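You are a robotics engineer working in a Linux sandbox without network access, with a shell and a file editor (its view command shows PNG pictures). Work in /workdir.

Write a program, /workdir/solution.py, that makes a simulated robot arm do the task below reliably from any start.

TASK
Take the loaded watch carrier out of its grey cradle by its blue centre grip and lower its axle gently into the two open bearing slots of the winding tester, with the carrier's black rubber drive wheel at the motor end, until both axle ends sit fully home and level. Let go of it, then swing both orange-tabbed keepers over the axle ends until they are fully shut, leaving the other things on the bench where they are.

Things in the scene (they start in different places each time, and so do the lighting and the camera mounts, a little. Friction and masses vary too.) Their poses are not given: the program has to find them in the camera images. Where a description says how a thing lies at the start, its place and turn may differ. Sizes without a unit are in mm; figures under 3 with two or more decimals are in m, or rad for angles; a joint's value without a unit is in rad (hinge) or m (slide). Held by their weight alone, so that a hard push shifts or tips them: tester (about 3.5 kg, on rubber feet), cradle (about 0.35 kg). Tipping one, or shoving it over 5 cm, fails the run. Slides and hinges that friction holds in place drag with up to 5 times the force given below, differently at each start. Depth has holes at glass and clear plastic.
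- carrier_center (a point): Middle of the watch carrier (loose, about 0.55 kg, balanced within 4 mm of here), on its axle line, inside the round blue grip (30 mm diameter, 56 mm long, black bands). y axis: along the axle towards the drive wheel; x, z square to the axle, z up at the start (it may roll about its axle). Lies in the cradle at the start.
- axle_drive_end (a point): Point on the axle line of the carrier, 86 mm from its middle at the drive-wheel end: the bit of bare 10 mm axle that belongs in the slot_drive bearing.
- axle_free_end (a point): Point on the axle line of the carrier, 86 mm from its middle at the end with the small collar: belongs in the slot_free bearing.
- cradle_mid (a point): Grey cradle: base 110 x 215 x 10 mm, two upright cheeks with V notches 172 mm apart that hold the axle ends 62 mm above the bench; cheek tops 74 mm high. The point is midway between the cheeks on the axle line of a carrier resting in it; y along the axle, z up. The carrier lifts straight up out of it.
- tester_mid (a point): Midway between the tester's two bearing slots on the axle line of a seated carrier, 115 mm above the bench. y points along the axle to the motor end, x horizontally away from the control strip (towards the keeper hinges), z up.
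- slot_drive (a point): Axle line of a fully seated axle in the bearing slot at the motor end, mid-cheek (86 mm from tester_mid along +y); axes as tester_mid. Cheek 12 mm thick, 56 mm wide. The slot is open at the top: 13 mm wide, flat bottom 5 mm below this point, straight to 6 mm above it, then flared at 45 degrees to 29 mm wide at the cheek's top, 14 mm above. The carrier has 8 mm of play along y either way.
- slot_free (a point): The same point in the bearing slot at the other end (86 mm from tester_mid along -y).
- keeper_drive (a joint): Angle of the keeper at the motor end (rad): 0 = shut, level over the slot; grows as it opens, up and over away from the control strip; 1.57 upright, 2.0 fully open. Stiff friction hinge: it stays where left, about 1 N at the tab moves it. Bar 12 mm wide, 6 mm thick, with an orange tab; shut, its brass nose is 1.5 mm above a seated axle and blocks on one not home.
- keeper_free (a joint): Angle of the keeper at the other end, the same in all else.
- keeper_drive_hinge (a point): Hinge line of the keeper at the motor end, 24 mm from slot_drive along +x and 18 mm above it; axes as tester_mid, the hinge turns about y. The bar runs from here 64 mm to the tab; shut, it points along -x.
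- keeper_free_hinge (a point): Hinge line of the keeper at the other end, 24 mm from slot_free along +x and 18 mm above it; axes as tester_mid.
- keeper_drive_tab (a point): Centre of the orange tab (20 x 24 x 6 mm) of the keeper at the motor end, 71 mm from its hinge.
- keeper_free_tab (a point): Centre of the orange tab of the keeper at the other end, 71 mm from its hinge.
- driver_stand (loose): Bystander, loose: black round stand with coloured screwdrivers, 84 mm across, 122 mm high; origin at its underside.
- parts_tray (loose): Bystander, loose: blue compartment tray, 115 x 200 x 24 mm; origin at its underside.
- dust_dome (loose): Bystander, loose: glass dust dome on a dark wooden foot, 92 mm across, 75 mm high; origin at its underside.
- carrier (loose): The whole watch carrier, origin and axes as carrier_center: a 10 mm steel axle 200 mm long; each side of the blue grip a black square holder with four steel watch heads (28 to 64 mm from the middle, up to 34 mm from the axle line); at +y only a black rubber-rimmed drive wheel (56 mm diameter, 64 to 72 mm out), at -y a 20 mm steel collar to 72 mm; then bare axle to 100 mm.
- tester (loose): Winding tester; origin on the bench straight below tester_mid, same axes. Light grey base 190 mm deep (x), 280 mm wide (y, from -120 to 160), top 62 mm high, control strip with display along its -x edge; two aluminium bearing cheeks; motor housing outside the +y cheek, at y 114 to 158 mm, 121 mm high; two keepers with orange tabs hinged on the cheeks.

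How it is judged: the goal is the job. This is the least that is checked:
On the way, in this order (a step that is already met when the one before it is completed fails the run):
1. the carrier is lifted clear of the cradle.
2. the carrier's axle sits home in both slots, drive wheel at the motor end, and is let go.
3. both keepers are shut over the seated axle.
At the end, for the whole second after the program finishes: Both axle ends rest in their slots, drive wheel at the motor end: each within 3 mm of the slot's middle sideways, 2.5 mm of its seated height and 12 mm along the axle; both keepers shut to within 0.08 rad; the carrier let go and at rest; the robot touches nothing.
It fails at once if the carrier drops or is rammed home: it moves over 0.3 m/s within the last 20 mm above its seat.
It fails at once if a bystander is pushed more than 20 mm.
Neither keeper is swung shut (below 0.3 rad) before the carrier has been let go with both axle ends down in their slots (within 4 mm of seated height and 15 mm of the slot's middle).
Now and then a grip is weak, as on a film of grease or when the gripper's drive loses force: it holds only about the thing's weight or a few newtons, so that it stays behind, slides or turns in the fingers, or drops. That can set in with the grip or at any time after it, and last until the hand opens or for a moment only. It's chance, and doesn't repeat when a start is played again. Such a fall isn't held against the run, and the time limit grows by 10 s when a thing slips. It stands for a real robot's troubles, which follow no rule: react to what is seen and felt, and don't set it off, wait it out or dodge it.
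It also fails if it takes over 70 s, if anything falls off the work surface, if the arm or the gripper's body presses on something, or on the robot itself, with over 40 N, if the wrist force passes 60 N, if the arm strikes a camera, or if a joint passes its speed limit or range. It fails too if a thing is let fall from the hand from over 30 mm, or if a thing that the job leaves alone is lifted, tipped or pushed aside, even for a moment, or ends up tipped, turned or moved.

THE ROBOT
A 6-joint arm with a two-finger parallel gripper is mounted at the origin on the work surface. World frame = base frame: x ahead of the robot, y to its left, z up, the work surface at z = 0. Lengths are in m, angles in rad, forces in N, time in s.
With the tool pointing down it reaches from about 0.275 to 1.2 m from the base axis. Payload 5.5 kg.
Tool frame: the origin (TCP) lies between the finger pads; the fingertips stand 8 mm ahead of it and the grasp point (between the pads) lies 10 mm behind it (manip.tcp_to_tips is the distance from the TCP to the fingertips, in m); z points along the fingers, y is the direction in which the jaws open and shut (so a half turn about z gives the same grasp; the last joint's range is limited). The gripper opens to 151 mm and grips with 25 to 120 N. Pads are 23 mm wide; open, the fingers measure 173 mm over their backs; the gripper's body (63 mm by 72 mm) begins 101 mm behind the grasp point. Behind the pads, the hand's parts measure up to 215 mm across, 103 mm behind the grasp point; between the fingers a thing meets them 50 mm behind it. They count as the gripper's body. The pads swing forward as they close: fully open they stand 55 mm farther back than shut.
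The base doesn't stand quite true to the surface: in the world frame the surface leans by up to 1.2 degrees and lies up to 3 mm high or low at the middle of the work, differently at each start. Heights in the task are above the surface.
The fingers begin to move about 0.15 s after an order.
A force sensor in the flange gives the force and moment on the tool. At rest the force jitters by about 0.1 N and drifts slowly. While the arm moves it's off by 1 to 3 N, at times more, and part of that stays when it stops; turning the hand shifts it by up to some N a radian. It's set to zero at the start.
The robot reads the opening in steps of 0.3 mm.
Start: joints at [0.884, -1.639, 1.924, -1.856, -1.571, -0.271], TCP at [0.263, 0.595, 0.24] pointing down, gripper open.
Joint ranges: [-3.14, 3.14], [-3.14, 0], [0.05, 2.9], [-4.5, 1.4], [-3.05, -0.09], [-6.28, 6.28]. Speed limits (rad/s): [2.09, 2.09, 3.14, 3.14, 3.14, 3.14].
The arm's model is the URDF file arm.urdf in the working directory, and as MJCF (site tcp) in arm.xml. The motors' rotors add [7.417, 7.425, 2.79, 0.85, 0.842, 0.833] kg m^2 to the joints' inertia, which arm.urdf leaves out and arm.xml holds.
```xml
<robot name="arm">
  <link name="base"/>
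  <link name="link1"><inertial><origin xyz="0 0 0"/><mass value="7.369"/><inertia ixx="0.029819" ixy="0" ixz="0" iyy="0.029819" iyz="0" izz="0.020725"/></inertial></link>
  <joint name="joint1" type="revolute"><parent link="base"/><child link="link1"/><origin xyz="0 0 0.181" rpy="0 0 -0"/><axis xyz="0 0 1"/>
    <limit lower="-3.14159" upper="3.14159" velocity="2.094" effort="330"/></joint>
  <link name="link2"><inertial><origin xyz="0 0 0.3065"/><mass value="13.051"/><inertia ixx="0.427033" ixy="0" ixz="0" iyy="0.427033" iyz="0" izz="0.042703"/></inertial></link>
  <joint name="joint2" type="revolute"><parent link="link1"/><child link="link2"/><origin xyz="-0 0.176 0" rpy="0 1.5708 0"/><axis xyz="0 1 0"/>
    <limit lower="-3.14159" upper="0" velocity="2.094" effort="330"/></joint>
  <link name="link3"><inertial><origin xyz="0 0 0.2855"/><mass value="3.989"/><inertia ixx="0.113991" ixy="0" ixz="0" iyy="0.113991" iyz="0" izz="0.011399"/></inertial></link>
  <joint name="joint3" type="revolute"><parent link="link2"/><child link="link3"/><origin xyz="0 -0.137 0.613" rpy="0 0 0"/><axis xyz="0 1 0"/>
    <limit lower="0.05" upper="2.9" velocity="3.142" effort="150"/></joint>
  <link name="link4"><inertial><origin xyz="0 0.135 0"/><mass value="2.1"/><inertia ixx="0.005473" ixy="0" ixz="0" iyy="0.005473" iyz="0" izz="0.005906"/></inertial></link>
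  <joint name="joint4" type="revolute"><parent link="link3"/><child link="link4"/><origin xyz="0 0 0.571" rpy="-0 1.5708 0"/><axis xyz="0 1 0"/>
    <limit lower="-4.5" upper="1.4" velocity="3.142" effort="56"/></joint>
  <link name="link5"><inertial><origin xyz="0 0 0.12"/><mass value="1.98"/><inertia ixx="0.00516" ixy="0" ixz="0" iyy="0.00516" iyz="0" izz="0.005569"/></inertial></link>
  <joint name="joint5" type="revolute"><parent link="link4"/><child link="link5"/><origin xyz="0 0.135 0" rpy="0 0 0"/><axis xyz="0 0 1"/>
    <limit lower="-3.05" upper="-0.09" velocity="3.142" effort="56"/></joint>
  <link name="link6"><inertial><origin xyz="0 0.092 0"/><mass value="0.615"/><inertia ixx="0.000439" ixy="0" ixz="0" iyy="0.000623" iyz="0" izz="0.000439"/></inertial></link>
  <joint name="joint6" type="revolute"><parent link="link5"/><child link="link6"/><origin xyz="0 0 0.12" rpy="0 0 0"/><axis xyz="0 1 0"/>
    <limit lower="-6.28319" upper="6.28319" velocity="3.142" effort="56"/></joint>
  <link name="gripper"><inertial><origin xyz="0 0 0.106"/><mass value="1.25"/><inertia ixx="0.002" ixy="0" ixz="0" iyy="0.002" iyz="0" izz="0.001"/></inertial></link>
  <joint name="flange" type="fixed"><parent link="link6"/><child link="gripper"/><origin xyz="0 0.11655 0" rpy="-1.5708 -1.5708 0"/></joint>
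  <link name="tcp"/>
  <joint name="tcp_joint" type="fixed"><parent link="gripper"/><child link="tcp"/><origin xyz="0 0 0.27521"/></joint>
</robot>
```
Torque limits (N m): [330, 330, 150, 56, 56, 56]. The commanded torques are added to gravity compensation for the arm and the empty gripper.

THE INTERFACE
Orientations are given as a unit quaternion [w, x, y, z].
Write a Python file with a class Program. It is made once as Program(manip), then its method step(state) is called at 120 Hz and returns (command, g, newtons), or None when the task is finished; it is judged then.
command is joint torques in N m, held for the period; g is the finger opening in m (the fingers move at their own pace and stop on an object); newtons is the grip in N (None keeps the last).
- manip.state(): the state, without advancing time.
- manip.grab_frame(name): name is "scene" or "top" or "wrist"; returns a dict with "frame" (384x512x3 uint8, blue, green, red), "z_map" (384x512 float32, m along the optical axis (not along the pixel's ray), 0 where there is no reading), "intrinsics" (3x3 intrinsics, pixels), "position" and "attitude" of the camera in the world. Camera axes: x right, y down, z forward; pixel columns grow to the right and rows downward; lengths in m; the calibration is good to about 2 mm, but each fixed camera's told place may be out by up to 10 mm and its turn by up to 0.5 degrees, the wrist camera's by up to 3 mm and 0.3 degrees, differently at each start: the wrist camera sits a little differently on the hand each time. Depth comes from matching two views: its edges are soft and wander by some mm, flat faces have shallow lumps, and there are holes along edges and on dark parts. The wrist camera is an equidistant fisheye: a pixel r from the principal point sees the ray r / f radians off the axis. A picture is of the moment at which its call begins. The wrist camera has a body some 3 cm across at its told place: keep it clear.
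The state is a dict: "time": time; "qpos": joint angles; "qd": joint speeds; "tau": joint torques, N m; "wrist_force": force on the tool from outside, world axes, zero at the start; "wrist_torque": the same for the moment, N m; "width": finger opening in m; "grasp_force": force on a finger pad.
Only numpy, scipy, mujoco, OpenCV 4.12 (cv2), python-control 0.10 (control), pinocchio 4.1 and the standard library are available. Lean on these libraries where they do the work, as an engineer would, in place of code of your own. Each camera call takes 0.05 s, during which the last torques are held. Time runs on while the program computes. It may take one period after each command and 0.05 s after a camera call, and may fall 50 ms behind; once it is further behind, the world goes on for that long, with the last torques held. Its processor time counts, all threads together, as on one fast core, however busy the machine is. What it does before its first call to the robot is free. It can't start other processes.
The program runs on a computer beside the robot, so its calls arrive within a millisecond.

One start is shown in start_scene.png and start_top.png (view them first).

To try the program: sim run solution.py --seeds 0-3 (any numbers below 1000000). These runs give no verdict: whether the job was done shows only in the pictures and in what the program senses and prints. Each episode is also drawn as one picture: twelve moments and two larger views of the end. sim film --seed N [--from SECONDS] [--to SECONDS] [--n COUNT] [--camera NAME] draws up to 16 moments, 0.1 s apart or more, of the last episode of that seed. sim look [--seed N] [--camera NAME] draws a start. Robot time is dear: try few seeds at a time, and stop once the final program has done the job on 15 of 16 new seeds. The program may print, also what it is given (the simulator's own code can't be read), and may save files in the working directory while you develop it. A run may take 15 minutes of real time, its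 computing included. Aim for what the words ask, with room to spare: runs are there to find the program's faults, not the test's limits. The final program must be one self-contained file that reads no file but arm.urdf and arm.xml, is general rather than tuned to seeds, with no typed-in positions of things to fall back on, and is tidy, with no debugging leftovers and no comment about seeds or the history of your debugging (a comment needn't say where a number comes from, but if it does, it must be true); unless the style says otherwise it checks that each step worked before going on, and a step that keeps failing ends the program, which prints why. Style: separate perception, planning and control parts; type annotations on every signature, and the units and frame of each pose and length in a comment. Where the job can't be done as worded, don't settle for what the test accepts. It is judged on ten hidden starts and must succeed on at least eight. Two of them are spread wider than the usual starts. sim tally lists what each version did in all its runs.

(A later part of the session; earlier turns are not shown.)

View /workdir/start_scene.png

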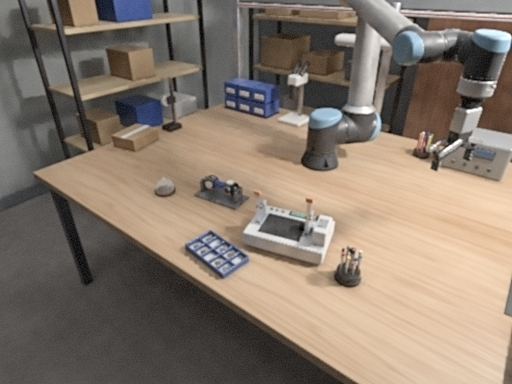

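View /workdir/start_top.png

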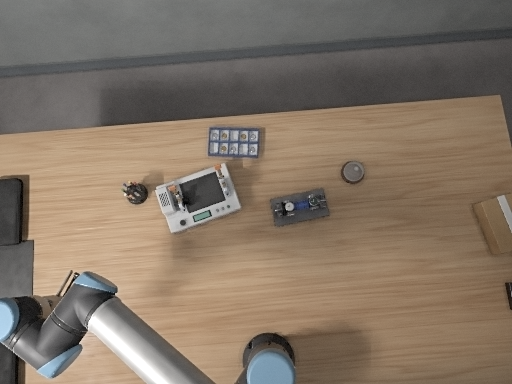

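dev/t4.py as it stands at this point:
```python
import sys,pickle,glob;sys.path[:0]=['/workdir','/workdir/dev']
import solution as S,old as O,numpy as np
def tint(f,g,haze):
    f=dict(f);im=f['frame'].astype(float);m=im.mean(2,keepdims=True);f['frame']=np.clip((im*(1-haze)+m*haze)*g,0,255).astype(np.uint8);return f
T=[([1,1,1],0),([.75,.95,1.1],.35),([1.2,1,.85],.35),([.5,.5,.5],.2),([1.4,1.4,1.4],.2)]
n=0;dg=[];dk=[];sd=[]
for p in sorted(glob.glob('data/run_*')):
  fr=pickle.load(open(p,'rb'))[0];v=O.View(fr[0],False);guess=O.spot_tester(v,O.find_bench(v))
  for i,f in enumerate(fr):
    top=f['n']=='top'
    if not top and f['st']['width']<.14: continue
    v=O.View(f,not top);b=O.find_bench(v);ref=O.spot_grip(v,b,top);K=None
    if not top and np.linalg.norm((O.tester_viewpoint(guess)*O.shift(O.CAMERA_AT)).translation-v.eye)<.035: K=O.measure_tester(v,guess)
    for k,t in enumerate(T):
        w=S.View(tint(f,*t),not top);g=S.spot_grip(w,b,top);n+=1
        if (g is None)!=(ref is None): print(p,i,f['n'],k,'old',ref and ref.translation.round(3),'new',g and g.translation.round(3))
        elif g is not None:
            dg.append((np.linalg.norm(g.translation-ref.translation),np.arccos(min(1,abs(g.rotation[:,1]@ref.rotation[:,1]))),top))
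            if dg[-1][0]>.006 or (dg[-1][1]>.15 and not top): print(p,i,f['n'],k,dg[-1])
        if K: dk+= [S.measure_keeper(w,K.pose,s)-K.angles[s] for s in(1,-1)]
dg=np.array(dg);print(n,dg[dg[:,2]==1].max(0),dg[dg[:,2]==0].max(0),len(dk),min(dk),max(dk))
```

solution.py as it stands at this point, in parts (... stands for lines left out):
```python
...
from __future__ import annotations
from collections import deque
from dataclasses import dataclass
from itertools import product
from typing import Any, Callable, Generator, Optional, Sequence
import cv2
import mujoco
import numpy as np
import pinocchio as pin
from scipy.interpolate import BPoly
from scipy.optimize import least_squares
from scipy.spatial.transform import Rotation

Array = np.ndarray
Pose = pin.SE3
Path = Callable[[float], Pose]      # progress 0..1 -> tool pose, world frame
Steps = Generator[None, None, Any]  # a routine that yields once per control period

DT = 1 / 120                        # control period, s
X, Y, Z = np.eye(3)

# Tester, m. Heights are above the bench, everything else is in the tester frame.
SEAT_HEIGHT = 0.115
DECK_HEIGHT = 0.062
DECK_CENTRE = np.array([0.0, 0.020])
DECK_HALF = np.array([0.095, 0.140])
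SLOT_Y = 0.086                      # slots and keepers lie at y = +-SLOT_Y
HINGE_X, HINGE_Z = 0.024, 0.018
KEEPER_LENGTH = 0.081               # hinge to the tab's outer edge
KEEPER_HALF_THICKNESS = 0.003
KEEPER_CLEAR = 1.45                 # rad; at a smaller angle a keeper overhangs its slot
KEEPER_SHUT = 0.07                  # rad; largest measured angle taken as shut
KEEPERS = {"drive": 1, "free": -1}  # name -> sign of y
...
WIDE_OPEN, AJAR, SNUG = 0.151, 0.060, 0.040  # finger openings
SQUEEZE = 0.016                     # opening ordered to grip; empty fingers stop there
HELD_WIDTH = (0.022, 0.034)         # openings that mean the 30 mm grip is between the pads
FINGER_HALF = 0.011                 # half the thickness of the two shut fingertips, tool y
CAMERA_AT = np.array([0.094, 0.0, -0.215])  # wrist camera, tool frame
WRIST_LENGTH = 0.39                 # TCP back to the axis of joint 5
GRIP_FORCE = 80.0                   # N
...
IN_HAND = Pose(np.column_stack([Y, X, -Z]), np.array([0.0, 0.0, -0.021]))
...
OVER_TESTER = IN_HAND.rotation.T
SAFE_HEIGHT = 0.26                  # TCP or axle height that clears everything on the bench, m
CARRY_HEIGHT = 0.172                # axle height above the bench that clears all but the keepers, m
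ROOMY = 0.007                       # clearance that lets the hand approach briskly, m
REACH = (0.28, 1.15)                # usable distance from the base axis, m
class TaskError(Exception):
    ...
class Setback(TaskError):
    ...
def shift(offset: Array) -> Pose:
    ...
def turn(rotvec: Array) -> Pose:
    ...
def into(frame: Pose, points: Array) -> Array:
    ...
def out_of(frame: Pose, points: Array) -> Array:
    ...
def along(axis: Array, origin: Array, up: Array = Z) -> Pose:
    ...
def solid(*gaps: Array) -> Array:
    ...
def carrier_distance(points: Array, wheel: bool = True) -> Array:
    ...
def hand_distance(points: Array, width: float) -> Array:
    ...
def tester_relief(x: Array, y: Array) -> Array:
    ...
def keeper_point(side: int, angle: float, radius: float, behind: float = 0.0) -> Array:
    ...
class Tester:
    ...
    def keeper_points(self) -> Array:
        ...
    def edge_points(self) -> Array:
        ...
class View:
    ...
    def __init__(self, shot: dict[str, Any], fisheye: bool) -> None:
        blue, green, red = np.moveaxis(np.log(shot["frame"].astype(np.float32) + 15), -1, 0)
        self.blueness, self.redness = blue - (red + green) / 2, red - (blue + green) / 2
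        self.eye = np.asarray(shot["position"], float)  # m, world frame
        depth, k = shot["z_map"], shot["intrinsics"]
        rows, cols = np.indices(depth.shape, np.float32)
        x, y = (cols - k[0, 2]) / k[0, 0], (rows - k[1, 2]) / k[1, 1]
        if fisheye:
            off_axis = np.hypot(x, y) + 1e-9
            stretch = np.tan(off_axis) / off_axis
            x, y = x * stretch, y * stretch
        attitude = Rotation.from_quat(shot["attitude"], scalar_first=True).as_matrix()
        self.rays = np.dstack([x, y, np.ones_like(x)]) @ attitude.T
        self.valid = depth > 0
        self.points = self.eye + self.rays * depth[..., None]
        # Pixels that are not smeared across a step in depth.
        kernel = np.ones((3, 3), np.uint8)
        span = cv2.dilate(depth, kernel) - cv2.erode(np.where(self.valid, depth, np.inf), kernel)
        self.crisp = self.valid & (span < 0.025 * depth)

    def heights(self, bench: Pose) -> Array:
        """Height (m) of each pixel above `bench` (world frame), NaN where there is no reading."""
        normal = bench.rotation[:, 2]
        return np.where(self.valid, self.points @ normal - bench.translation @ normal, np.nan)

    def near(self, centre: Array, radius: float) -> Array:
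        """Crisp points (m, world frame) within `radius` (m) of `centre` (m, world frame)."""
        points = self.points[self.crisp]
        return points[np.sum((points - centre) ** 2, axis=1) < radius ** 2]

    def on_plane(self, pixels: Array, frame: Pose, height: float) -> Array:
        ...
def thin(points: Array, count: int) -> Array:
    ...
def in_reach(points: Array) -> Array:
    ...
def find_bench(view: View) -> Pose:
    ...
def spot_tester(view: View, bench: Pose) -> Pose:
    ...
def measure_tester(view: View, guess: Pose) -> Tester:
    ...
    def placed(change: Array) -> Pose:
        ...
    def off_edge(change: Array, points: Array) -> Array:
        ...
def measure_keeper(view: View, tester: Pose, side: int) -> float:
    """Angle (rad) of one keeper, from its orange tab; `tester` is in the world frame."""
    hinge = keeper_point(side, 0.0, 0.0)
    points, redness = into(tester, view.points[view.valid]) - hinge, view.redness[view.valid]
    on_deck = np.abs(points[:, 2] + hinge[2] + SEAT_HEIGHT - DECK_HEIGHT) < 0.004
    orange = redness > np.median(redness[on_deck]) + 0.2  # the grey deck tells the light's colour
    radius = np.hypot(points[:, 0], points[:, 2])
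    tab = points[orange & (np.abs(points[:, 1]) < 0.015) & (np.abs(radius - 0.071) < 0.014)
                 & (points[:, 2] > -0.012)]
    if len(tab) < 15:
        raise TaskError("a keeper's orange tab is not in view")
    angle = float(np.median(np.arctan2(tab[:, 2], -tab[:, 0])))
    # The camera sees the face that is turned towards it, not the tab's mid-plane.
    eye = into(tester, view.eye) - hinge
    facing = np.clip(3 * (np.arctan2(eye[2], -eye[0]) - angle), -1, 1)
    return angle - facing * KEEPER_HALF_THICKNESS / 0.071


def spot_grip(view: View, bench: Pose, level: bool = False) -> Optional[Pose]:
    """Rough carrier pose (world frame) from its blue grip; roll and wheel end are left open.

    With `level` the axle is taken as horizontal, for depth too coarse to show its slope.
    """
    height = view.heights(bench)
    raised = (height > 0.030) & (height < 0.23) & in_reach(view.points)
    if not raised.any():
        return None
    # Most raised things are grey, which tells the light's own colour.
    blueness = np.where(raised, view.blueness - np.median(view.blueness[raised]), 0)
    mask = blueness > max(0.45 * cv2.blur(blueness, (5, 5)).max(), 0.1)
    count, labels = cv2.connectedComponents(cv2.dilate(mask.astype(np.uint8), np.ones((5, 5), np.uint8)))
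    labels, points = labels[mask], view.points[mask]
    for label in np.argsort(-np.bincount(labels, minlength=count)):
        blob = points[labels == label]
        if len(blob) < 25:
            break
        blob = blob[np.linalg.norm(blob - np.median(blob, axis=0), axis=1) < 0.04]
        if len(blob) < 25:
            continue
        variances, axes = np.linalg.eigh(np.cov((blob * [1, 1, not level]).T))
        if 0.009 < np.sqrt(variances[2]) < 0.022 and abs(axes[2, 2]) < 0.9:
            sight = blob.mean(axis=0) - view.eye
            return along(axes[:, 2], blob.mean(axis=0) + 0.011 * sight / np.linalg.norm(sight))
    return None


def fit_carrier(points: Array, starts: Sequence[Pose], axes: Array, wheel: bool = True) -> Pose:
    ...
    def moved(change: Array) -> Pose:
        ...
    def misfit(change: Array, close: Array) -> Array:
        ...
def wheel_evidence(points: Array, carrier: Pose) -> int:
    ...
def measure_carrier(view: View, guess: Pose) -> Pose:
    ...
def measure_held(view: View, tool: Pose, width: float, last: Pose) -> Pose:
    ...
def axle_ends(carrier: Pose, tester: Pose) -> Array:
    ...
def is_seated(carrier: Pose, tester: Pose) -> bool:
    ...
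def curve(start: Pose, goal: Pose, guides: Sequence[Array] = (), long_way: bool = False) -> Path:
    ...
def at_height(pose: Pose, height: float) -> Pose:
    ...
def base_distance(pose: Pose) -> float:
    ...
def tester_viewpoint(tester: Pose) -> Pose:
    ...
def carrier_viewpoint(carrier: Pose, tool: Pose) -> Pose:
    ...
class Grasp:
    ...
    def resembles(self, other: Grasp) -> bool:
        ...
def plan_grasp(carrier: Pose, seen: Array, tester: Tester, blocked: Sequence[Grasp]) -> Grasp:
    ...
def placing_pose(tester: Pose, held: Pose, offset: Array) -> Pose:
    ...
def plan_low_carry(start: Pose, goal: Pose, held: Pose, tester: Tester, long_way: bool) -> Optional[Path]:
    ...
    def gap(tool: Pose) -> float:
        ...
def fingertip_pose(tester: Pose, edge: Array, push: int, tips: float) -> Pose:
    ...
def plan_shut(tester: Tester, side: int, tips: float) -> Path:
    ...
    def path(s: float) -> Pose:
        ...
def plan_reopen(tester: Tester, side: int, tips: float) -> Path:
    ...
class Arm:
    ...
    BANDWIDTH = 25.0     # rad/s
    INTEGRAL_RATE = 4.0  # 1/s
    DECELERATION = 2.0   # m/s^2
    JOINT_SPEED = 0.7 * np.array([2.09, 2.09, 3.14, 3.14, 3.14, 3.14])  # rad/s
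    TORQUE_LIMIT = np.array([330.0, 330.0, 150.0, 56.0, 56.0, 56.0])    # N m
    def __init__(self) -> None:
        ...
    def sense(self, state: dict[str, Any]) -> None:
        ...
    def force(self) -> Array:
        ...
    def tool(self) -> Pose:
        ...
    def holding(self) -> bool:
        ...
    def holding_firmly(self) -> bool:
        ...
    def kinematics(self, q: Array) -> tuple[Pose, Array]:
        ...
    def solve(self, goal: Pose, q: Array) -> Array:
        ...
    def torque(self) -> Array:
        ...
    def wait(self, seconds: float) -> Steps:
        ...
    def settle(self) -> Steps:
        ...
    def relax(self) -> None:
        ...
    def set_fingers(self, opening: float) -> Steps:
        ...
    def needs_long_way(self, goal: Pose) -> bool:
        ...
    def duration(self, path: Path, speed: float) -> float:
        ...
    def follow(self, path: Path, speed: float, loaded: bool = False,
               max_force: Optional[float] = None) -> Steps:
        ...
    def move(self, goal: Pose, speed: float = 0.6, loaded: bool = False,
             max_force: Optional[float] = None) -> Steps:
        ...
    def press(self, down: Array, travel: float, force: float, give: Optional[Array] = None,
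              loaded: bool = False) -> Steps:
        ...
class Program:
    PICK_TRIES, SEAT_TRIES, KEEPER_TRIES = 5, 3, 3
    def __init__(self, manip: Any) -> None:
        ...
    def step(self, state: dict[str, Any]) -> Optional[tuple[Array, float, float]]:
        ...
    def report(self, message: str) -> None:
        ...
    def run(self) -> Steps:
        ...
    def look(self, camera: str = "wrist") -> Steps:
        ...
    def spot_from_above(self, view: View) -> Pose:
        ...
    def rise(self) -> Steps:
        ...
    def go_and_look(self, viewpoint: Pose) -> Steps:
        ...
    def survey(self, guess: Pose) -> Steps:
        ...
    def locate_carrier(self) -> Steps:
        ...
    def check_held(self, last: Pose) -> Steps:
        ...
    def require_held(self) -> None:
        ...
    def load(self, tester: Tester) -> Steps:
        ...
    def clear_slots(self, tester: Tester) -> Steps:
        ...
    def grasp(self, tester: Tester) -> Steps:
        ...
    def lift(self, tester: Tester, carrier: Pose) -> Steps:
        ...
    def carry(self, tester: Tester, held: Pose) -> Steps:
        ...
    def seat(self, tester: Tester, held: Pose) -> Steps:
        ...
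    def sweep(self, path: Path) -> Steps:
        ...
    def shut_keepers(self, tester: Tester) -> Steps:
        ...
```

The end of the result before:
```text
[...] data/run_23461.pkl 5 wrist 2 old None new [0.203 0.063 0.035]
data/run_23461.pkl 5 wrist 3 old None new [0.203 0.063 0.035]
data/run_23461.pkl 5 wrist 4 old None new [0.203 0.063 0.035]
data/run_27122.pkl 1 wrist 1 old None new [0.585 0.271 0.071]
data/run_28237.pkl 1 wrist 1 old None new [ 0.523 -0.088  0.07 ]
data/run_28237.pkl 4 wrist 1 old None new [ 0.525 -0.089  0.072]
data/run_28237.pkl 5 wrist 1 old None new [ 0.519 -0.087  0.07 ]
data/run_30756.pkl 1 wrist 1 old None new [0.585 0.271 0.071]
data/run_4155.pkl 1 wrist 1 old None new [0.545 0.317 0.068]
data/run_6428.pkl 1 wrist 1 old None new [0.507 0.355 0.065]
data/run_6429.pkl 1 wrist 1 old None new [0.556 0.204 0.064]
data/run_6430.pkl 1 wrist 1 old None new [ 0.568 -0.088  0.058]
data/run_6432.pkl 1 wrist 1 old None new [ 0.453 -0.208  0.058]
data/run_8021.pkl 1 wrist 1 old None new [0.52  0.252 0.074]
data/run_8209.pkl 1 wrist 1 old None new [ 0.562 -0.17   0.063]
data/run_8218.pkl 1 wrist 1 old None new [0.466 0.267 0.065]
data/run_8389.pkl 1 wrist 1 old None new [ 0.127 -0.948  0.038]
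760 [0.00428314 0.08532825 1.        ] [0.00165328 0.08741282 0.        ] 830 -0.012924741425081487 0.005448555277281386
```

```bash
cd /workdir; python - <<'E'
s=open('solution.py').read()
def rep(a,b):
    global s
    assert s.count(a)==1,a
    s=s.replace(a,b)
rep('''        blue, green, red = np.moveaxis(np.log(shot["frame"].astype(np.float32) + 15), -1, 0)
        self.blueness, self.redness = blue - (red + green) / 2, red - (blue + green) / 2
''','''        self.colour = shot["frame"].astype(np.float32)
''')
rep('''    def near(self''','''    def tint(self, channel: int, grey: Array) -> Array:
        """Log ratio of one colour channel to the other two, white-balanced on the mask `grey`."""
        light = np.median(self.colour[grey], axis=0) + 1
        levels = np.log(self.colour * (light.mean() / light) + 15)  # the offset mutes dark noise
        return (3 * levels[..., channel] - levels.sum(axis=-1)) / 2

    def near(self''')
rep('''    # Most raised things are grey, which tells the light's own colour.
    blueness = np.where(raised, view.blueness - np.median(view.blueness[raised]), 0)
''','''    blueness = np.where(raised, view.tint(BLUE, grey=raised), 0)  # most raised things are grey
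''')
i=s.index("    points, redness = into(tester");j=s.index("    if len(tab) < 15")
s=s[:i]+'''    deck = np.abs(view.heights(tester) + SEAT_HEIGHT - DECK_HEIGHT) < 0.004
    tab = into(tester, view.points[view.valid & (view.tint(RED, grey=deck) > 0.2)]) - hinge
    radius = np.hypot(tab[:, 0], tab[:, 2])
    tab = tab[(np.abs(tab[:, 1]) < 0.015) & (np.abs(radius - 0.071) < 0.014) & (tab[:, 2] > -0.012)]
'''+s[j:]
rep('''    def heights(self, bench: Pose) -> Array:
        """Height (m) of each pixel above `bench` (world frame), NaN where there is no reading."""
        normal = bench.rotation[:, 2]
        return np.where(self.valid, self.points @ normal - bench.translation @ normal, np.nan)''','''    def heights(self, frame: Pose) -> Array:
        """Each pixel's z (m) in `frame` (world frame), NaN where there is no reading."""
        normal = frame.rotation[:, 2]
        return np.where(self.valid, self.points @ normal - frame.translation @ normal, np.nan)''')
rep("X, Y, Z = np.eye(3)\n","X, Y, Z = np.eye(3)\nBLUE, RED = 0, 2                    # picture channels\n")
open('solution.py','w').write(s)
E
OMP_NUM_THREADS=1 python dev/t4.py
```

```text
data/run_15474.pkl 0 top 3 (np.float64(0.3080598176751152), np.float64(0.3280245464364287), True)
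data/run_15474.pkl 1 wrist 0 old None new [0.467 0.056 0.074]
data/run_15474.pkl 1 wrist 1 old None new [0.417 0.186 0.06 ]
data/run_15474.pkl 1 wrist 2 old None new [0.416 0.183 0.06 ]
data/run_15474.pkl 1 wrist 3 old None new [0.416 0.183 0.06 ]
data/run_15474.pkl 1 wrist 4 old None new [0.416 0.182 0.06 ]
data/run_16787.pkl 1 wrist 0 old None new [0.417 0.148 0.048]
data/run_16787.pkl 1 wrist 4 old None new [0.419 0.15  0.047]
data/run_18100.pkl 1 wrist 0 old None new [ 0.353 -0.092  0.055]
data/run_18824.pkl 0 top 0 old None new [0.543 0.158 0.061]
data/run_18824.pkl 0 top 1 old None new [0.543 0.158 0.061]
data/run_18824.pkl 0 top 2 old None new [0.543 0.159 0.061]
data/run_18824.pkl 0 top 3 old None new [ 0.395 -0.287  0.052]
data/run_18824.pkl 0 top 4 old None new [0.543 0.158 0.061]
data/run_19658.pkl 1 wrist 0 old None new [ 0.438 -0.225  0.056]
data/run_19658.pkl 1 wrist 4 old None new [ 0.438 -0.226  0.056]
data/run_19658.pkl 5 wrist 0 old None new [ 0.438 -0.226  0.056]
data/run_19658.pkl 5 wrist 2 old None new [ 0.438 -0.227  0.056]
data/run_19658.pkl 5 wrist 3 old None new [ 0.438 -0.226  0.056]
data/run_19658.pkl 5 wrist 4 old None new [ 0.438 -0.226  0.056]
data/run_19658.pkl 6 wrist 0 old None new [ 0.482 -0.017  0.05 ]
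data/run_19658.pkl 6 wrist 1 old None new [ 0.482 -0.017  0.05 ]
data/run_19658.pkl 6 wrist 2 old None new [ 0.482 -0.017  0.05 ]
data/run_19658.pkl 6 wrist 3 old None new [ 0.482 -0.017  0.05 ]
data/run_19658.pkl 6 wrist 4 old None new [ 0.482 -0.018  0.05 ]
data/run_19658.pkl 7 top 0 (np.float64(0.22531983967783323), np.float64(0.032910942035729585), True)
data/run_19658.pkl 7 top 3 (np.float64(0.22794565759221075), np.float64(0.06407617293806513), True)
data/run_19658.pkl 7 top 4 (np.float64(0.009066742020106466), np.float64(0.0058629648001857606), True)
data/run_21116.pkl 1 wrist 0 old None new [ 0.353 -0.092  0.055]
data/run_23461.pkl 5 wrist 0 old None new [0.203 0.063 0.035]
data/run_23461.pkl 5 wrist 1 old None new [0.203 0.063 0.035]
data/run_23461.pkl 5 wrist 2 old None new [0.203 0.064 0.035]
data/run_23461.pkl 5 wrist 3 old None new [0.203 0.063 0.035]
data/run_23461.pkl 5 wrist 4 old None new [0.203 0.064 0.035]
data/run_24517.pkl 1 wrist 0 old None new [ 0.37  -0.065  0.06 ]
data/run_27122.pkl 1 wrist 0 old None new [0.505 0.239 0.058]
data/run_27122.pkl 1 wrist 1 old None new [0.505 0.24  0.058]
data/run_27122.pkl 1 wrist 2 old None new [0.505 0.239 0.058]
data/run_27122.pkl 1 wrist 3 old None new [0.505 0.239 0.058]
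data/run_27122.pkl 1 wrist 4 old None new [0.505 0.239 0.058]
data/run_28237.pkl 1 wrist 0 old None new [ 0.44  -0.105  0.057]
data/run_28237.pkl 1 wrist 2 old None new [ 0.44  -0.104  0.057]
data/run_28237.pkl 1 wrist 3 old None new [ 0.44  -0.104  0.057]
data/run_28237.pkl 1 wrist 4 old None new [ 0.44  -0.105  0.057]
data/run_28237.pkl 4 wrist 0 old None new [ 0.44  -0.105  0.056]
data/run_28237.pkl 4 wrist 4 old None new [ 0.442 -0.1    0.057]
data/run_28237.pkl 5 wrist 0 old None new [ 0.44  -0.105  0.056]
data/run_28237.pkl 5 wrist 3 old None new [ 0.44  -0.101  0.057]
data/run_28237.pkl 5 wrist 4 old None new [ 0.44  -0.105  0.056]
data/run_29548.pkl 0 top 0 (np.float64(0.21631006579191261), np.float64(0.10778176344875534), True)
data/run_29548.pkl 0 top 1 (np.float64(0.21501572066179012), np.float64(0.21988098802929065), True)
data/run_29548.pkl 0 top 2 (np.float64(0.2122132385265089), np.float64(0.11813556298691608), True)
data/run_30756.pkl 1 wrist 0 old None new [0.505 0.239 0.058]
data/run_30756.pkl 1 wrist 1 old None new [0.505 0.24  0.058]
data/run_30756.pkl 1 wrist 2 old None new [0.505 0.239 0.058]
data/run_30756.pkl 1 wrist 3 old None new [0.505 0.239 0.058]
data/run_30756.pkl 1 wrist 4 old None new [0.505 0.239 0.058]
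data/run_4155.pkl 1 wrist 0 old None new [0.459 0.312 0.061]
data/run_4155.pkl 1 wrist 1 old None new [0.459 0.312 0.061]
data/run_4155.pkl 1 wrist 2 old None new [0.459 0.312 0.061]
data/run_4155.pkl 1 wrist 3 old None new [0.459 0.312 0.061]
data/run_4155.pkl 1 wrist 4 old None new [0.459 0.312 0.061]
data/run_4156.pkl 1 wrist 0 old None new [ 0.454 -0.087  0.055]
data/run_6428.pkl 1 wrist 0 old None new [0.424 0.336 0.054]
data/run_6428.pkl 1 wrist 3 old None new [0.425 0.338 0.054]
data/run_6428.pkl 1 wrist 4 old None new [0.424 0.337 0.054]
data/run_6429.pkl 1 wrist 0 old None new [0.474 0.194 0.057]
data/run_6429.pkl 1 wrist 4 old None new [0.474 0.195 0.057]
data/run_6430.pkl 1 wrist 0 old None new [ 0.495 -0.126  0.049]
data/run_6432.pkl 1 wrist 0 old None new [ 0.379 -0.235  0.048]
data/run_8021.pkl 1 wrist 0 old None new [0.45  0.204 0.062]
data/run_8021.pkl 1 wrist 1 old None new [0.438 0.219 0.063]
data/run_8021.pkl 1 wrist 2 old None new [0.438 0.219 0.063]
data/run_8021.pkl 1 wrist 3 old None new [0.438 0.219 0.063]
data/run_8021.pkl 1 wrist 4 old None new [0.438 0.219 0.063]
data/run_8209.pkl 1 wrist 0 old None new [ 0.482 -0.193  0.051]
data/run_8209.pkl 1 wrist 4 old None new [ 0.482 -0.19   0.05 ]
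760 [0.30805982 0.32802455 1.        ] [0.00159372 0.09904154 0.        ] 830 -0.012924741425081487 0.005448555277281386
```

```bash
cd /workdir; python - <<'E'
s=open('solution.py').read()
def rep(a,b):
    global s
    assert s.count(a)==1,a
    s=s.replace(a,b)
rep('''        light = np.median(self.colour[grey], axis=0) + 1
        levels = np.log(self.colour * (light.mean() / light) + 15)  # the offset mutes dark noise
''','''        samples = self.colour[grey] + 1
        brightness = samples.mean(axis=1, keepdims=True)
        light = np.median((samples / brightness)[brightness[:, 0] >= np.median(brightness)], axis=0)
        levels = np.log(self.colour / light + 15)  # the offset mutes dark noise
''')
rep("np.argsort(-np.bincount(labels, minlength=count))","np.argsort(-np.bincount(labels, blueness[mask] ** 2, minlength=count))")
rep(".max(), 0.1)",".max(), 0.12)")
open('solution.py','w').write(s)
E
sed -i 's/dg.append((np/sd.append(__import__("cv2").blur(np.where((w.heights(b)>.03)\&(w.heights(b)<.23)\&S.in_reach(w.points),w.tint(0,(w.heights(b)>.03)\&(w.heights(b)<.23)\&S.in_reach(w.points)),0),(5,5)).max());dg.append((np/' dev/t4.py; echo 'print(np.percentile(sd,[0,5,50,100]))' >> dev/t4.py; OMP_NUM_THREADS=1 python dev/t4.py
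```

```text
data/run_18824.pkl 0 top 0 old None new [0.542 0.158 0.06 ]
data/run_18824.pkl 0 top 1 old None new [0.542 0.159 0.061]
data/run_18824.pkl 0 top 2 old None new [0.542 0.159 0.061]
data/run_18824.pkl 0 top 3 old None new [0.542 0.158 0.061]
data/run_18824.pkl 0 top 4 old None new [0.542 0.159 0.06 ]
data/run_19658.pkl 6 wrist 0 old None new [ 0.482 -0.017  0.05 ]
data/run_19658.pkl 6 wrist 1 old None new [ 0.482 -0.017  0.05 ]
data/run_19658.pkl 6 wrist 2 old None new [ 0.482 -0.017  0.05 ]
data/run_19658.pkl 6 wrist 3 old None new [ 0.482 -0.017  0.05 ]
data/run_19658.pkl 6 wrist 4 old None new [ 0.482 -0.018  0.05 ]
data/run_23461.pkl 5 wrist 0 old None new [0.203 0.063 0.035]
data/run_23461.pkl 5 wrist 1 old None new [0.203 0.063 0.035]
data/run_23461.pkl 5 wrist 2 old None new [0.203 0.063 0.035]
data/run_23461.pkl 5 wrist 3 old None new [0.203 0.063 0.035]
data/run_23461.pkl 5 wrist 4 old None new [0.203 0.063 0.035]
760 [0.00395383 0.0639917  1.        ] [0.0014602  0.08942818 0.        ] 830 -0.013226721727540358 0.005448555277281386
[0.23871082 0.3142536  0.44853325 0.79019314]
```

```bash
cd /workdir; (sim run solution.py --seeds 1010; sim run solution.py --seeds 2000-2007; sim run solution.py --seeds 2008-2015) | grep -v -e drawn -e printed | sed 's/(forces.*limit)//'
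```

```text
seed 1010: ran (32.55 s, 0.11 s of it while the program computed)
  peaks : {'wrist_N': 14.76, 'joint_speed': 0.7}
     19.5 s  the carrier is seated
     31.1 s  done: the carrier is seated and both keepers are shut
1 run
seed 2000: ran (31.16 s, 0.16 s of it while the program computed)
  peaks : {'wrist_N': 14.93, 'joint_speed': 0.66}
     18.5 s  the carrier is seated
     29.8 s  done: the carrier is seated and both keepers are shut
seed 2001: ran (30.71 s, 0.22 s of it while the program computed)
  peaks : {'wrist_N': 15.55, 'joint_speed': 0.64}
     18.1 s  the carrier is seated
     29.3 s  done: the carrier is seated and both keepers are shut
seed 2002: ran (31.47 s, 0.17 s of it while the program computed)
  peaks : {'wrist_N': 15.76, 'joint_speed': 0.67}
     18.4 s  the carrier is seated
     30.1 s  done: the carrier is seated and both keepers are shut
seed 2003: ran (31.52 s, 0.18 s of it while the program computed)
  peaks : {'wrist_N': 14.6, 'joint_speed': 0.7}
     19.2 s  the carrier is seated
     30.1 s  done: the carrier is seated and both keepers are shut
seed 2004: ran (37.71 s, 0.05 s of it while the program computed)
  peaks : {'wrist_N': 14.49, 'joint_speed': 0.66}
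      8.7 s  setback: the fingers did not close firmly on the grip
     25.3 s  the carrier is seated
     36.3 s  done: the carrier is seated and both keepers are shut
seed 2005: ran (30.03 s, 0.11 s of it while the program computed)
  peaks : {'wrist_N': 14.65, 'joint_speed': 0.65}
     17.1 s  the carrier is seated
     28.6 s  done: the carrier is seated and both keepers are shut
seed 2006: ran (31.11 s, 0.22 s of it while the program computed)
  peaks : {'wrist_N': 16.57, 'joint_speed': 0.6}
     17.9 s  the carrier is seated
     29.7 s  done: the carrier is seated and both keepers are shut
seed 2007: ran (31.02 s, 0.17 s of it while the program computed)
  peaks : {'wrist_N': 14.72, 'joint_speed': 0.7}
     17.9 s  the carrier is seated
     29.6 s  done: the carrier is seated and both keepers are shut
8 run
seed 2008: ran (31.27 s, 0.13 s of it while the program computed)
  peaks : {'wrist_N': 14.54, 'joint_speed': 0.71}
     18.1 s  the carrier is seated
     29.9 s  done: the carrier is seated and both keepers are shut
seed 2009: ran (30.38 s, 0.06 s of it while the program computed)
  peaks : {'wrist_N': 15.58, 'joint_speed': 0.62}
     17.1 s  the carrier is seated
     29.0 s  done: the carrier is seated and both keepers are shut
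seed 2010: ran (30.09 s, 0.11 s of it while the program computed)
  peaks : {'wrist_N': 14.34, 'joint_speed': 0.62}
     17.5 s  the carrier is seated
     28.7 s  done: the carrier is seated and both keepers are shut
seed 2011: ran (30.18 s, 0.11 s of it while the program computed)
  peaks : {'wrist_N': 14.67, 'joint_speed': 0.66}
     17.4 s  the carrier is seated
     28.8 s  done: the carrier is seated and both keepers are shut
seed 2012: ran (31.22 s, 0.12 s of it while the program computed)
  peaks : {'wrist_N': 14.4, 'joint_speed': 0.52}
     18.4 s  the carrier is seated
     29.8 s  done: the carrier is seated and both keepers are shut
seed 2013: ran (32.25 s, 0.1 s of it while the program computed)
  peaks : {'wrist_N': 13.78, 'joint_speed': 0.68}
     19.6 s  the carrier is seated
     30.9 s  done: the carrier is seated and both keepers are shut
seed 2014: ran (29.12 s, 0.06 s of it while the program computed)
  peaks : {'wrist_N': 14.84, 'joint_speed': 0.54}
     17.0 s  the carrier is seated
     27.8 s  done: the carrier is seated and both keepers are shut
seed 2015: ran (32.46 s, 0.12 s of it while the program computed)
  peaks : {'wrist_N': 15.62, 'joint_speed': 0.63}
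     19.8 s  the carrier is seated
     31.0 s  done: the carrier is seated and both keepers are shut
8 run
```

```bash
cd /workdir; for s in $(seq 2000 2015); do sim look --seed $s --camera top; done | awk '{print $2}' > dev/looks.txt; python - <<'E'
import cv2,glob,numpy as np
W=[];D=[]
for s,l in zip(range(2000,2016),open('dev/looks.txt').read().split()):
    im=cv2.imread(glob.glob(f'pics/film_*_{s}.png')[0]);b=im[675:]
    W.append(cv2.resize(b[20:320,150:450],(450,450),interpolation=cv2.INTER_CUBIC))
    t=cv2.resize(b[:,600:],(512,384),interpolation=cv2.INTER_AREA);a=cv2.imread(l)
    g=lambda x:cv2.cvtColor(x,cv2.COLOR_BGR2GRAY)
    D.append(cv2.resize(np.dstack([g(t),g(t),g(a)])[100:300,90:420],None,fx=1.5,fy=1.5))
for n,X in(('m',W),('m2',D)): cv2.imwrite(n+'.png',np.vstack([np.hstack(X[i:i+4]) for i in range(0,16,4)]))
E
sim tally solution.py; python -m pyflakes solution.py 2>&1|head; grep -n -i -e seed -e debug solution.py
```

View /workdir/m.png

View /workdir/m2.png

```text
versions 1-10: 22 runs
version 11, dev/drop_15.py: 1 runs, on seeds 15; peak wrist force 15 N, highest fall 125 mm, largest shift of a thing to be left alone 0 mm
version 12, dev/drop_16.py: 1 runs, on seeds 16; peak wrist force 16 N, highest fall 19 mm, largest shift of a thing to be left alone 0 mm
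version 13, dev/x1.py: 1 runs, on seeds 15; peak wrist force 21 N, highest fall 120 mm, largest shift of a thing to be left alone 0 mm
version 14, dev/x2.py: 1 runs, on seeds 17; peak wrist force 46 N, highest fall 26 mm, largest shift of a thing to be left alone 0 mm
version 15, dev/x3.py: 1 runs, on seeds 18; peak wrist force 15 N, highest fall 0 mm, largest shift of a thing to be left alone 0 mm
version 16, dev/x4.py: 1 runs, on seeds 19; peak wrist force 18 N, highest fall 0 mm, largest shift of a thing to be left alone 0 mm
version 17, dev/x2.py: 1 runs, on seeds 17; peak wrist force 15 N, highest fall 26 mm, largest shift of a thing to be left alone 0 mm
version 18, dev/x3.py: 1 runs, on seeds 20; peak wrist force 15 N, highest fall 0 mm, largest shift of a thing to be left alone 0 mm
version 19, dev/x1.py: 1 runs, on seeds 20; peak wrist force 15 N, highest fall 0 mm, largest shift of a thing to be left alone 0 mm
version 20, solution.py: 16 runs, on seeds 1000-1015; peak wrist force 16 N, highest fall 0 mm, largest shift of a thing to be left alone 0 mm
version 21, dev/logged.py: 1 runs, on seeds 1010; peak wrist force 0 N, highest fall 0 mm, largest shift of a thing to be left alone 0 mm
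version 22, solution.py as it stands: 17 runs, on seeds 1010,2000-2015; peak wrist force 17 N, highest fall 0 mm, largest shift of a thing to be left alone 0 mm
```

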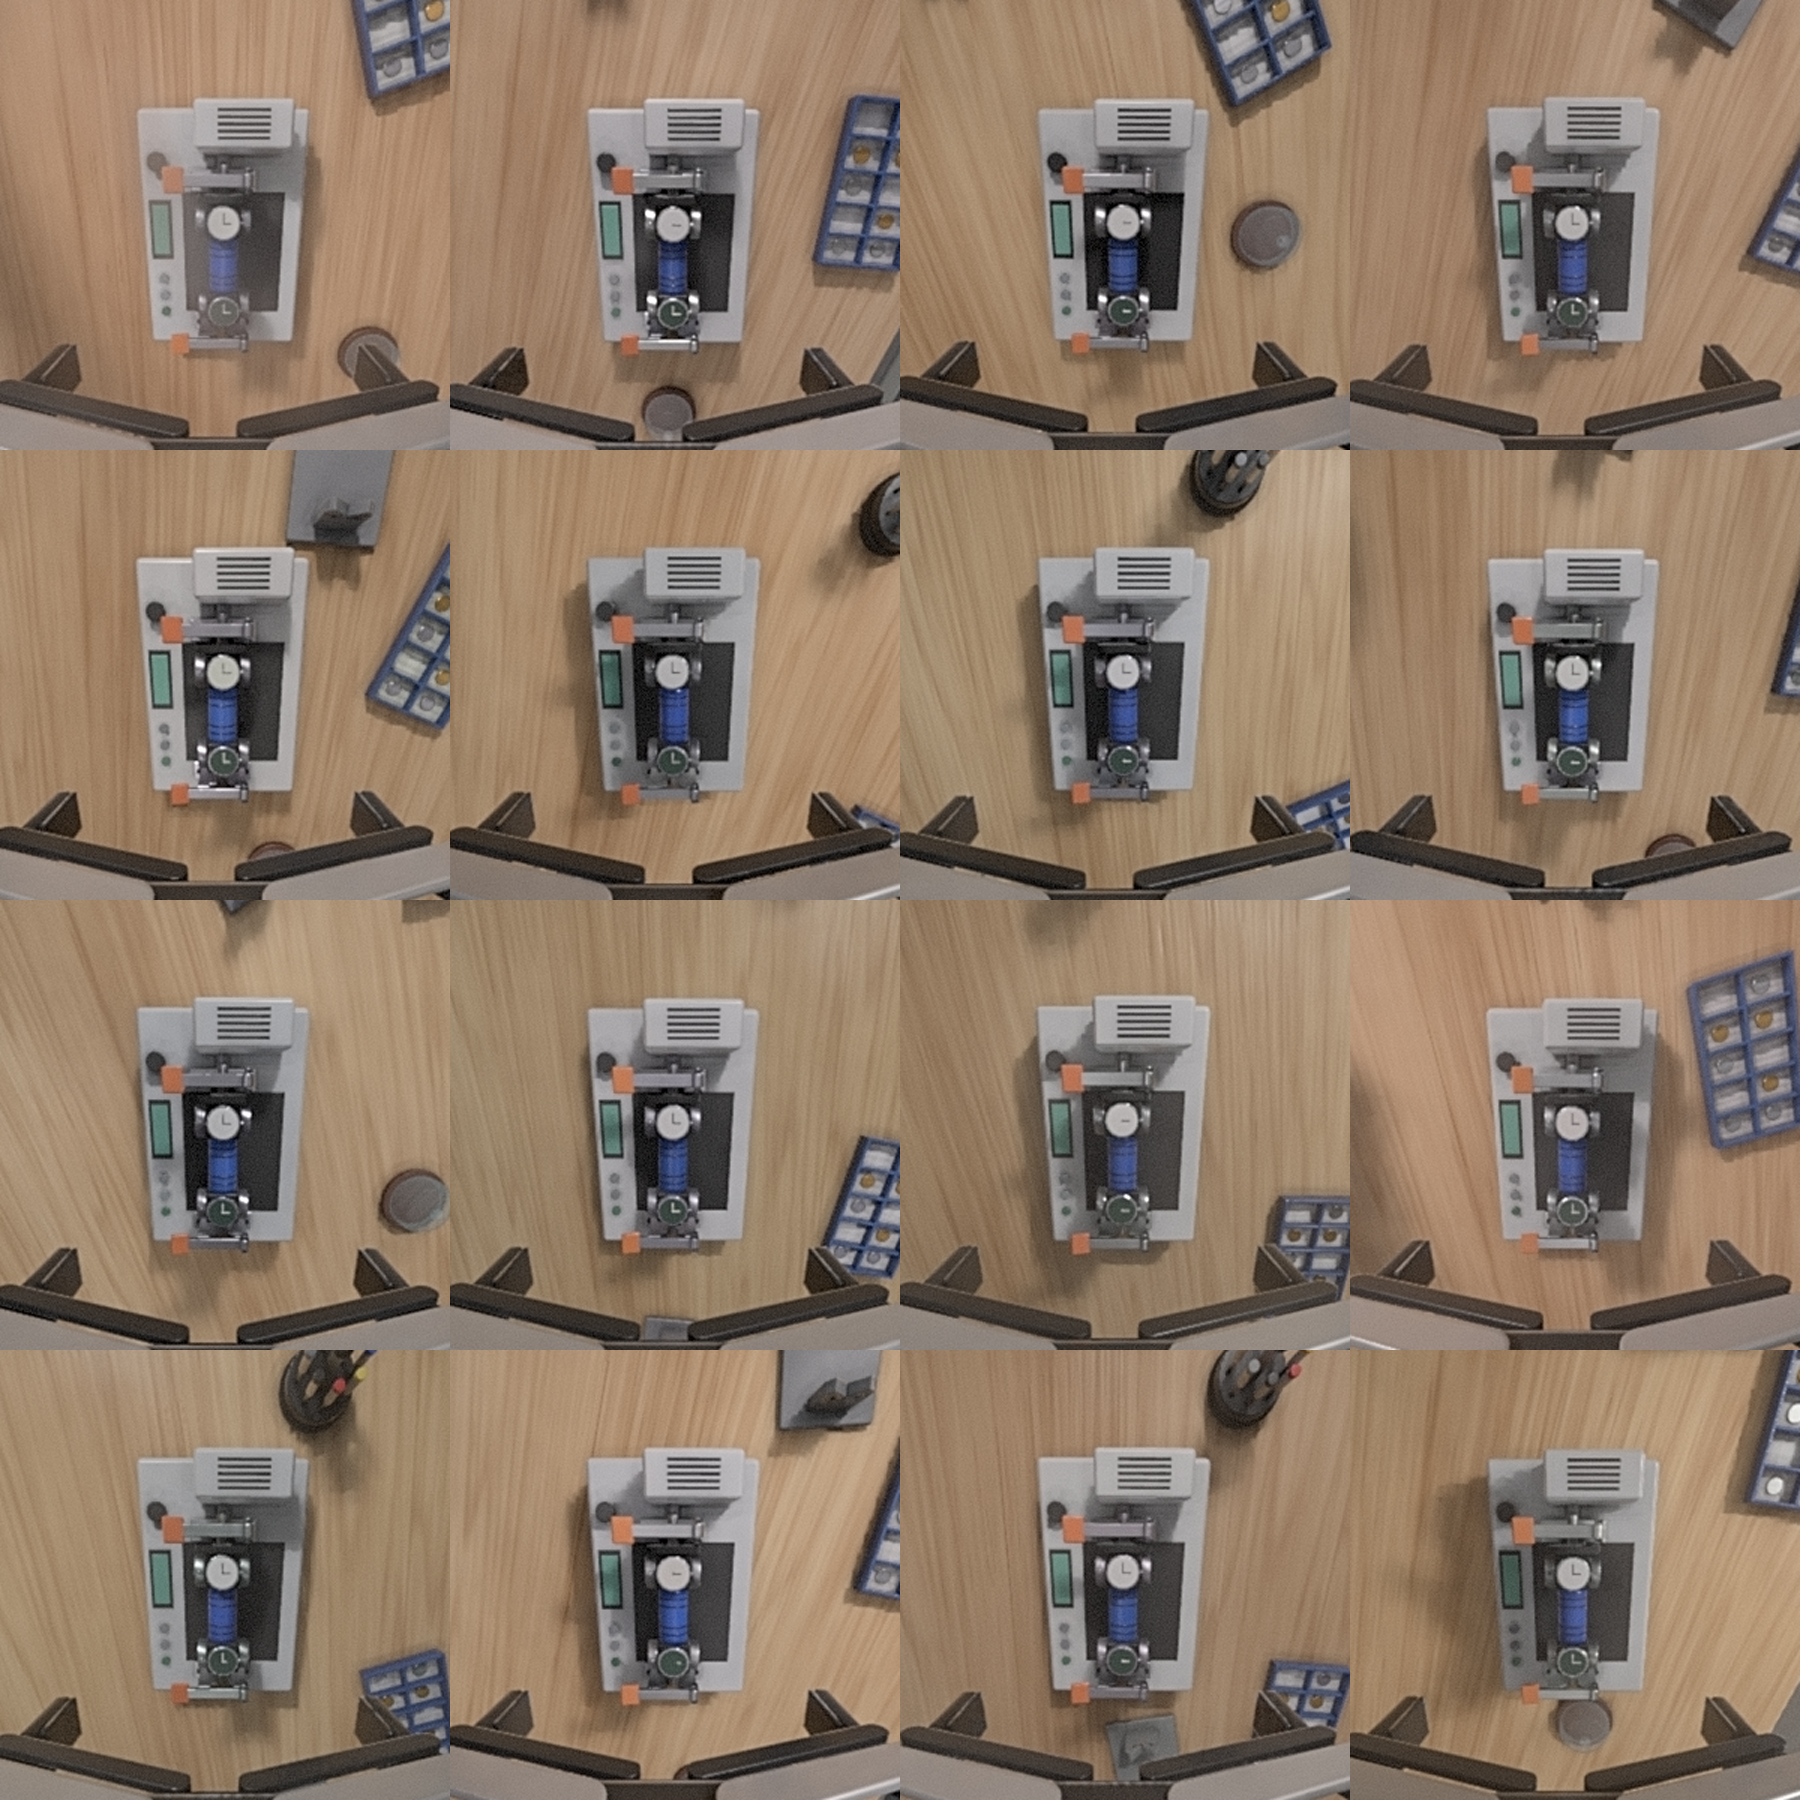

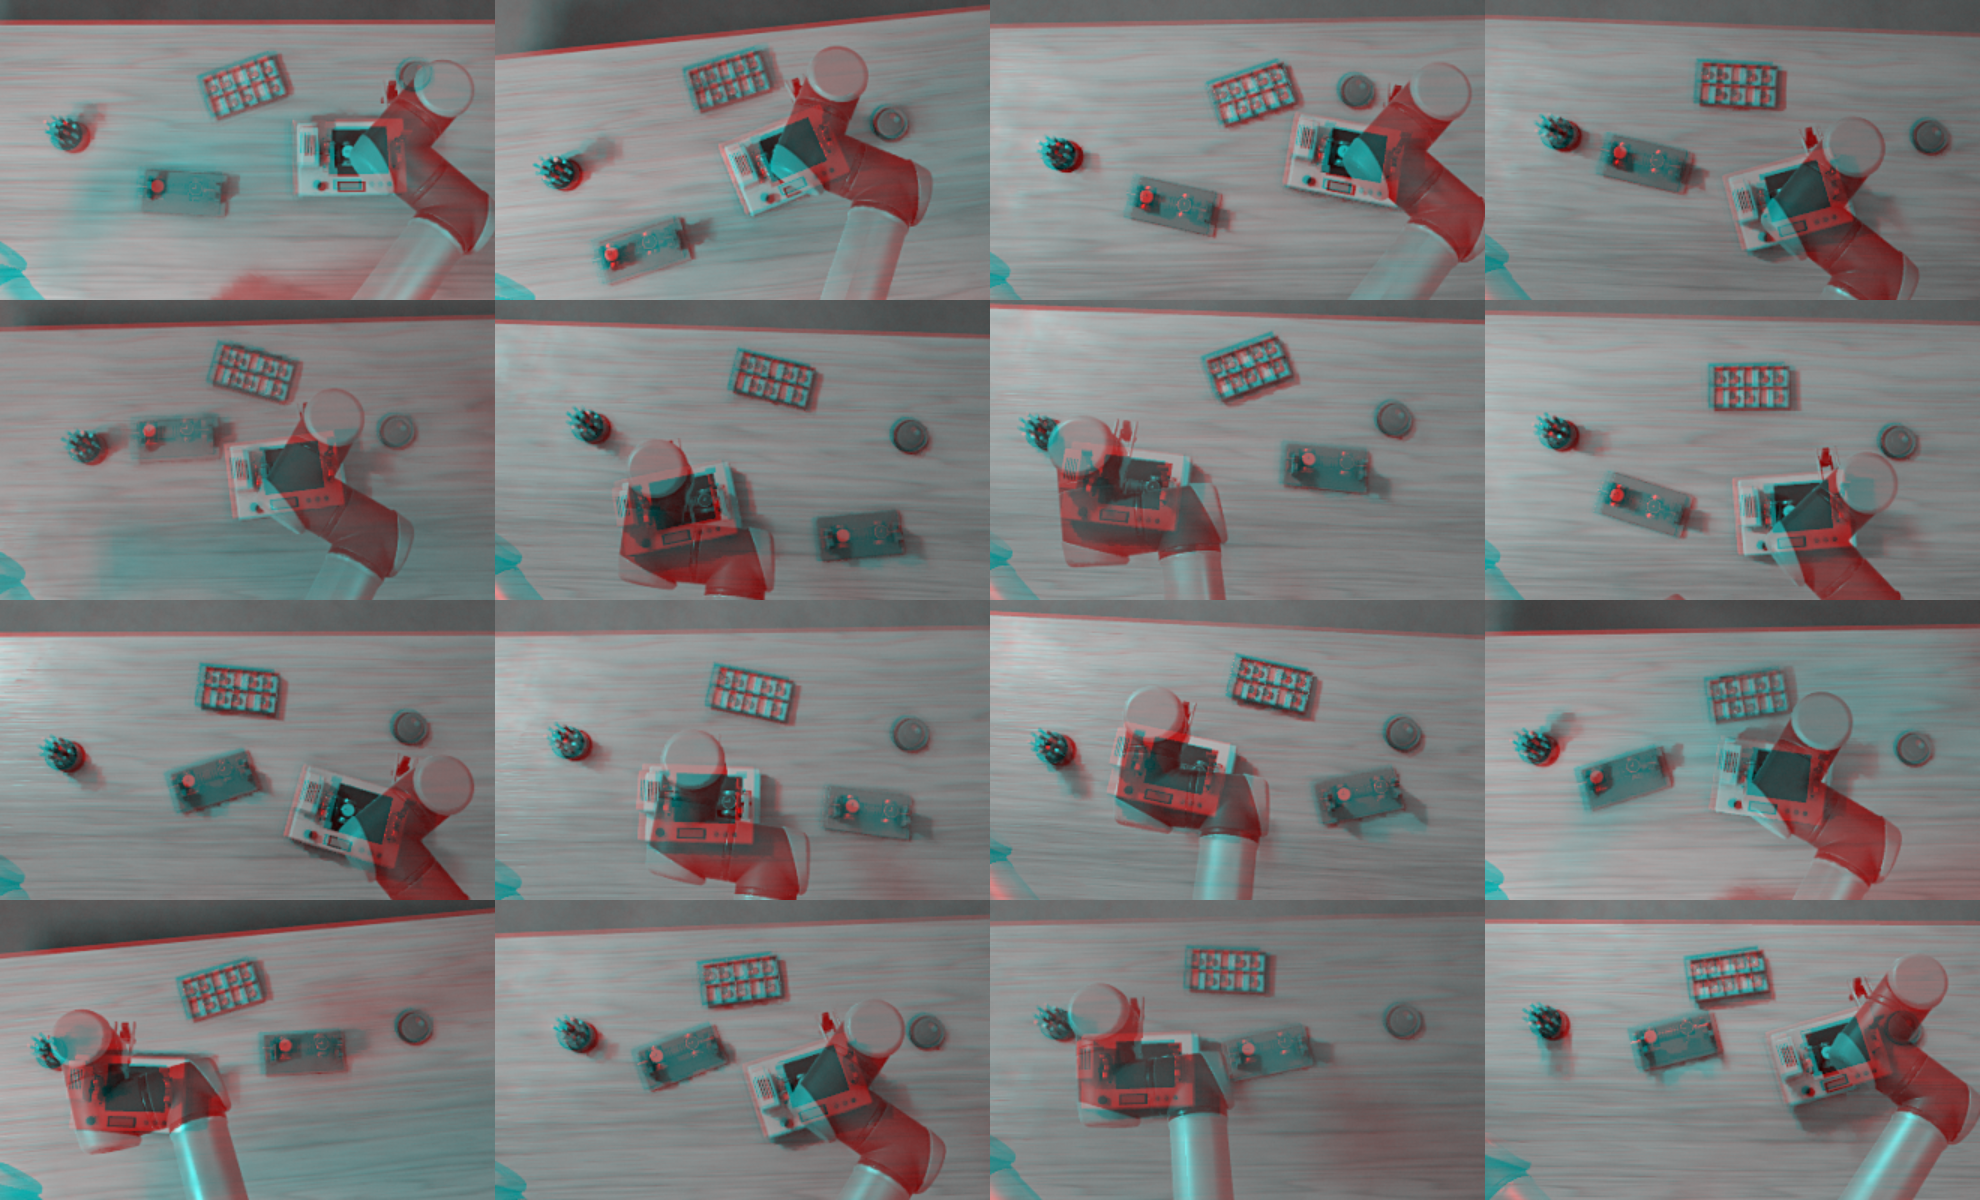

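```bash
cd /workdir; rm -rf m.png m2.png data __pycache__ dev/__pycache__; ls
```

```text
arm.urdf
arm.xml
dev
pics
solution.py
start_scene.png
start_top.png
```

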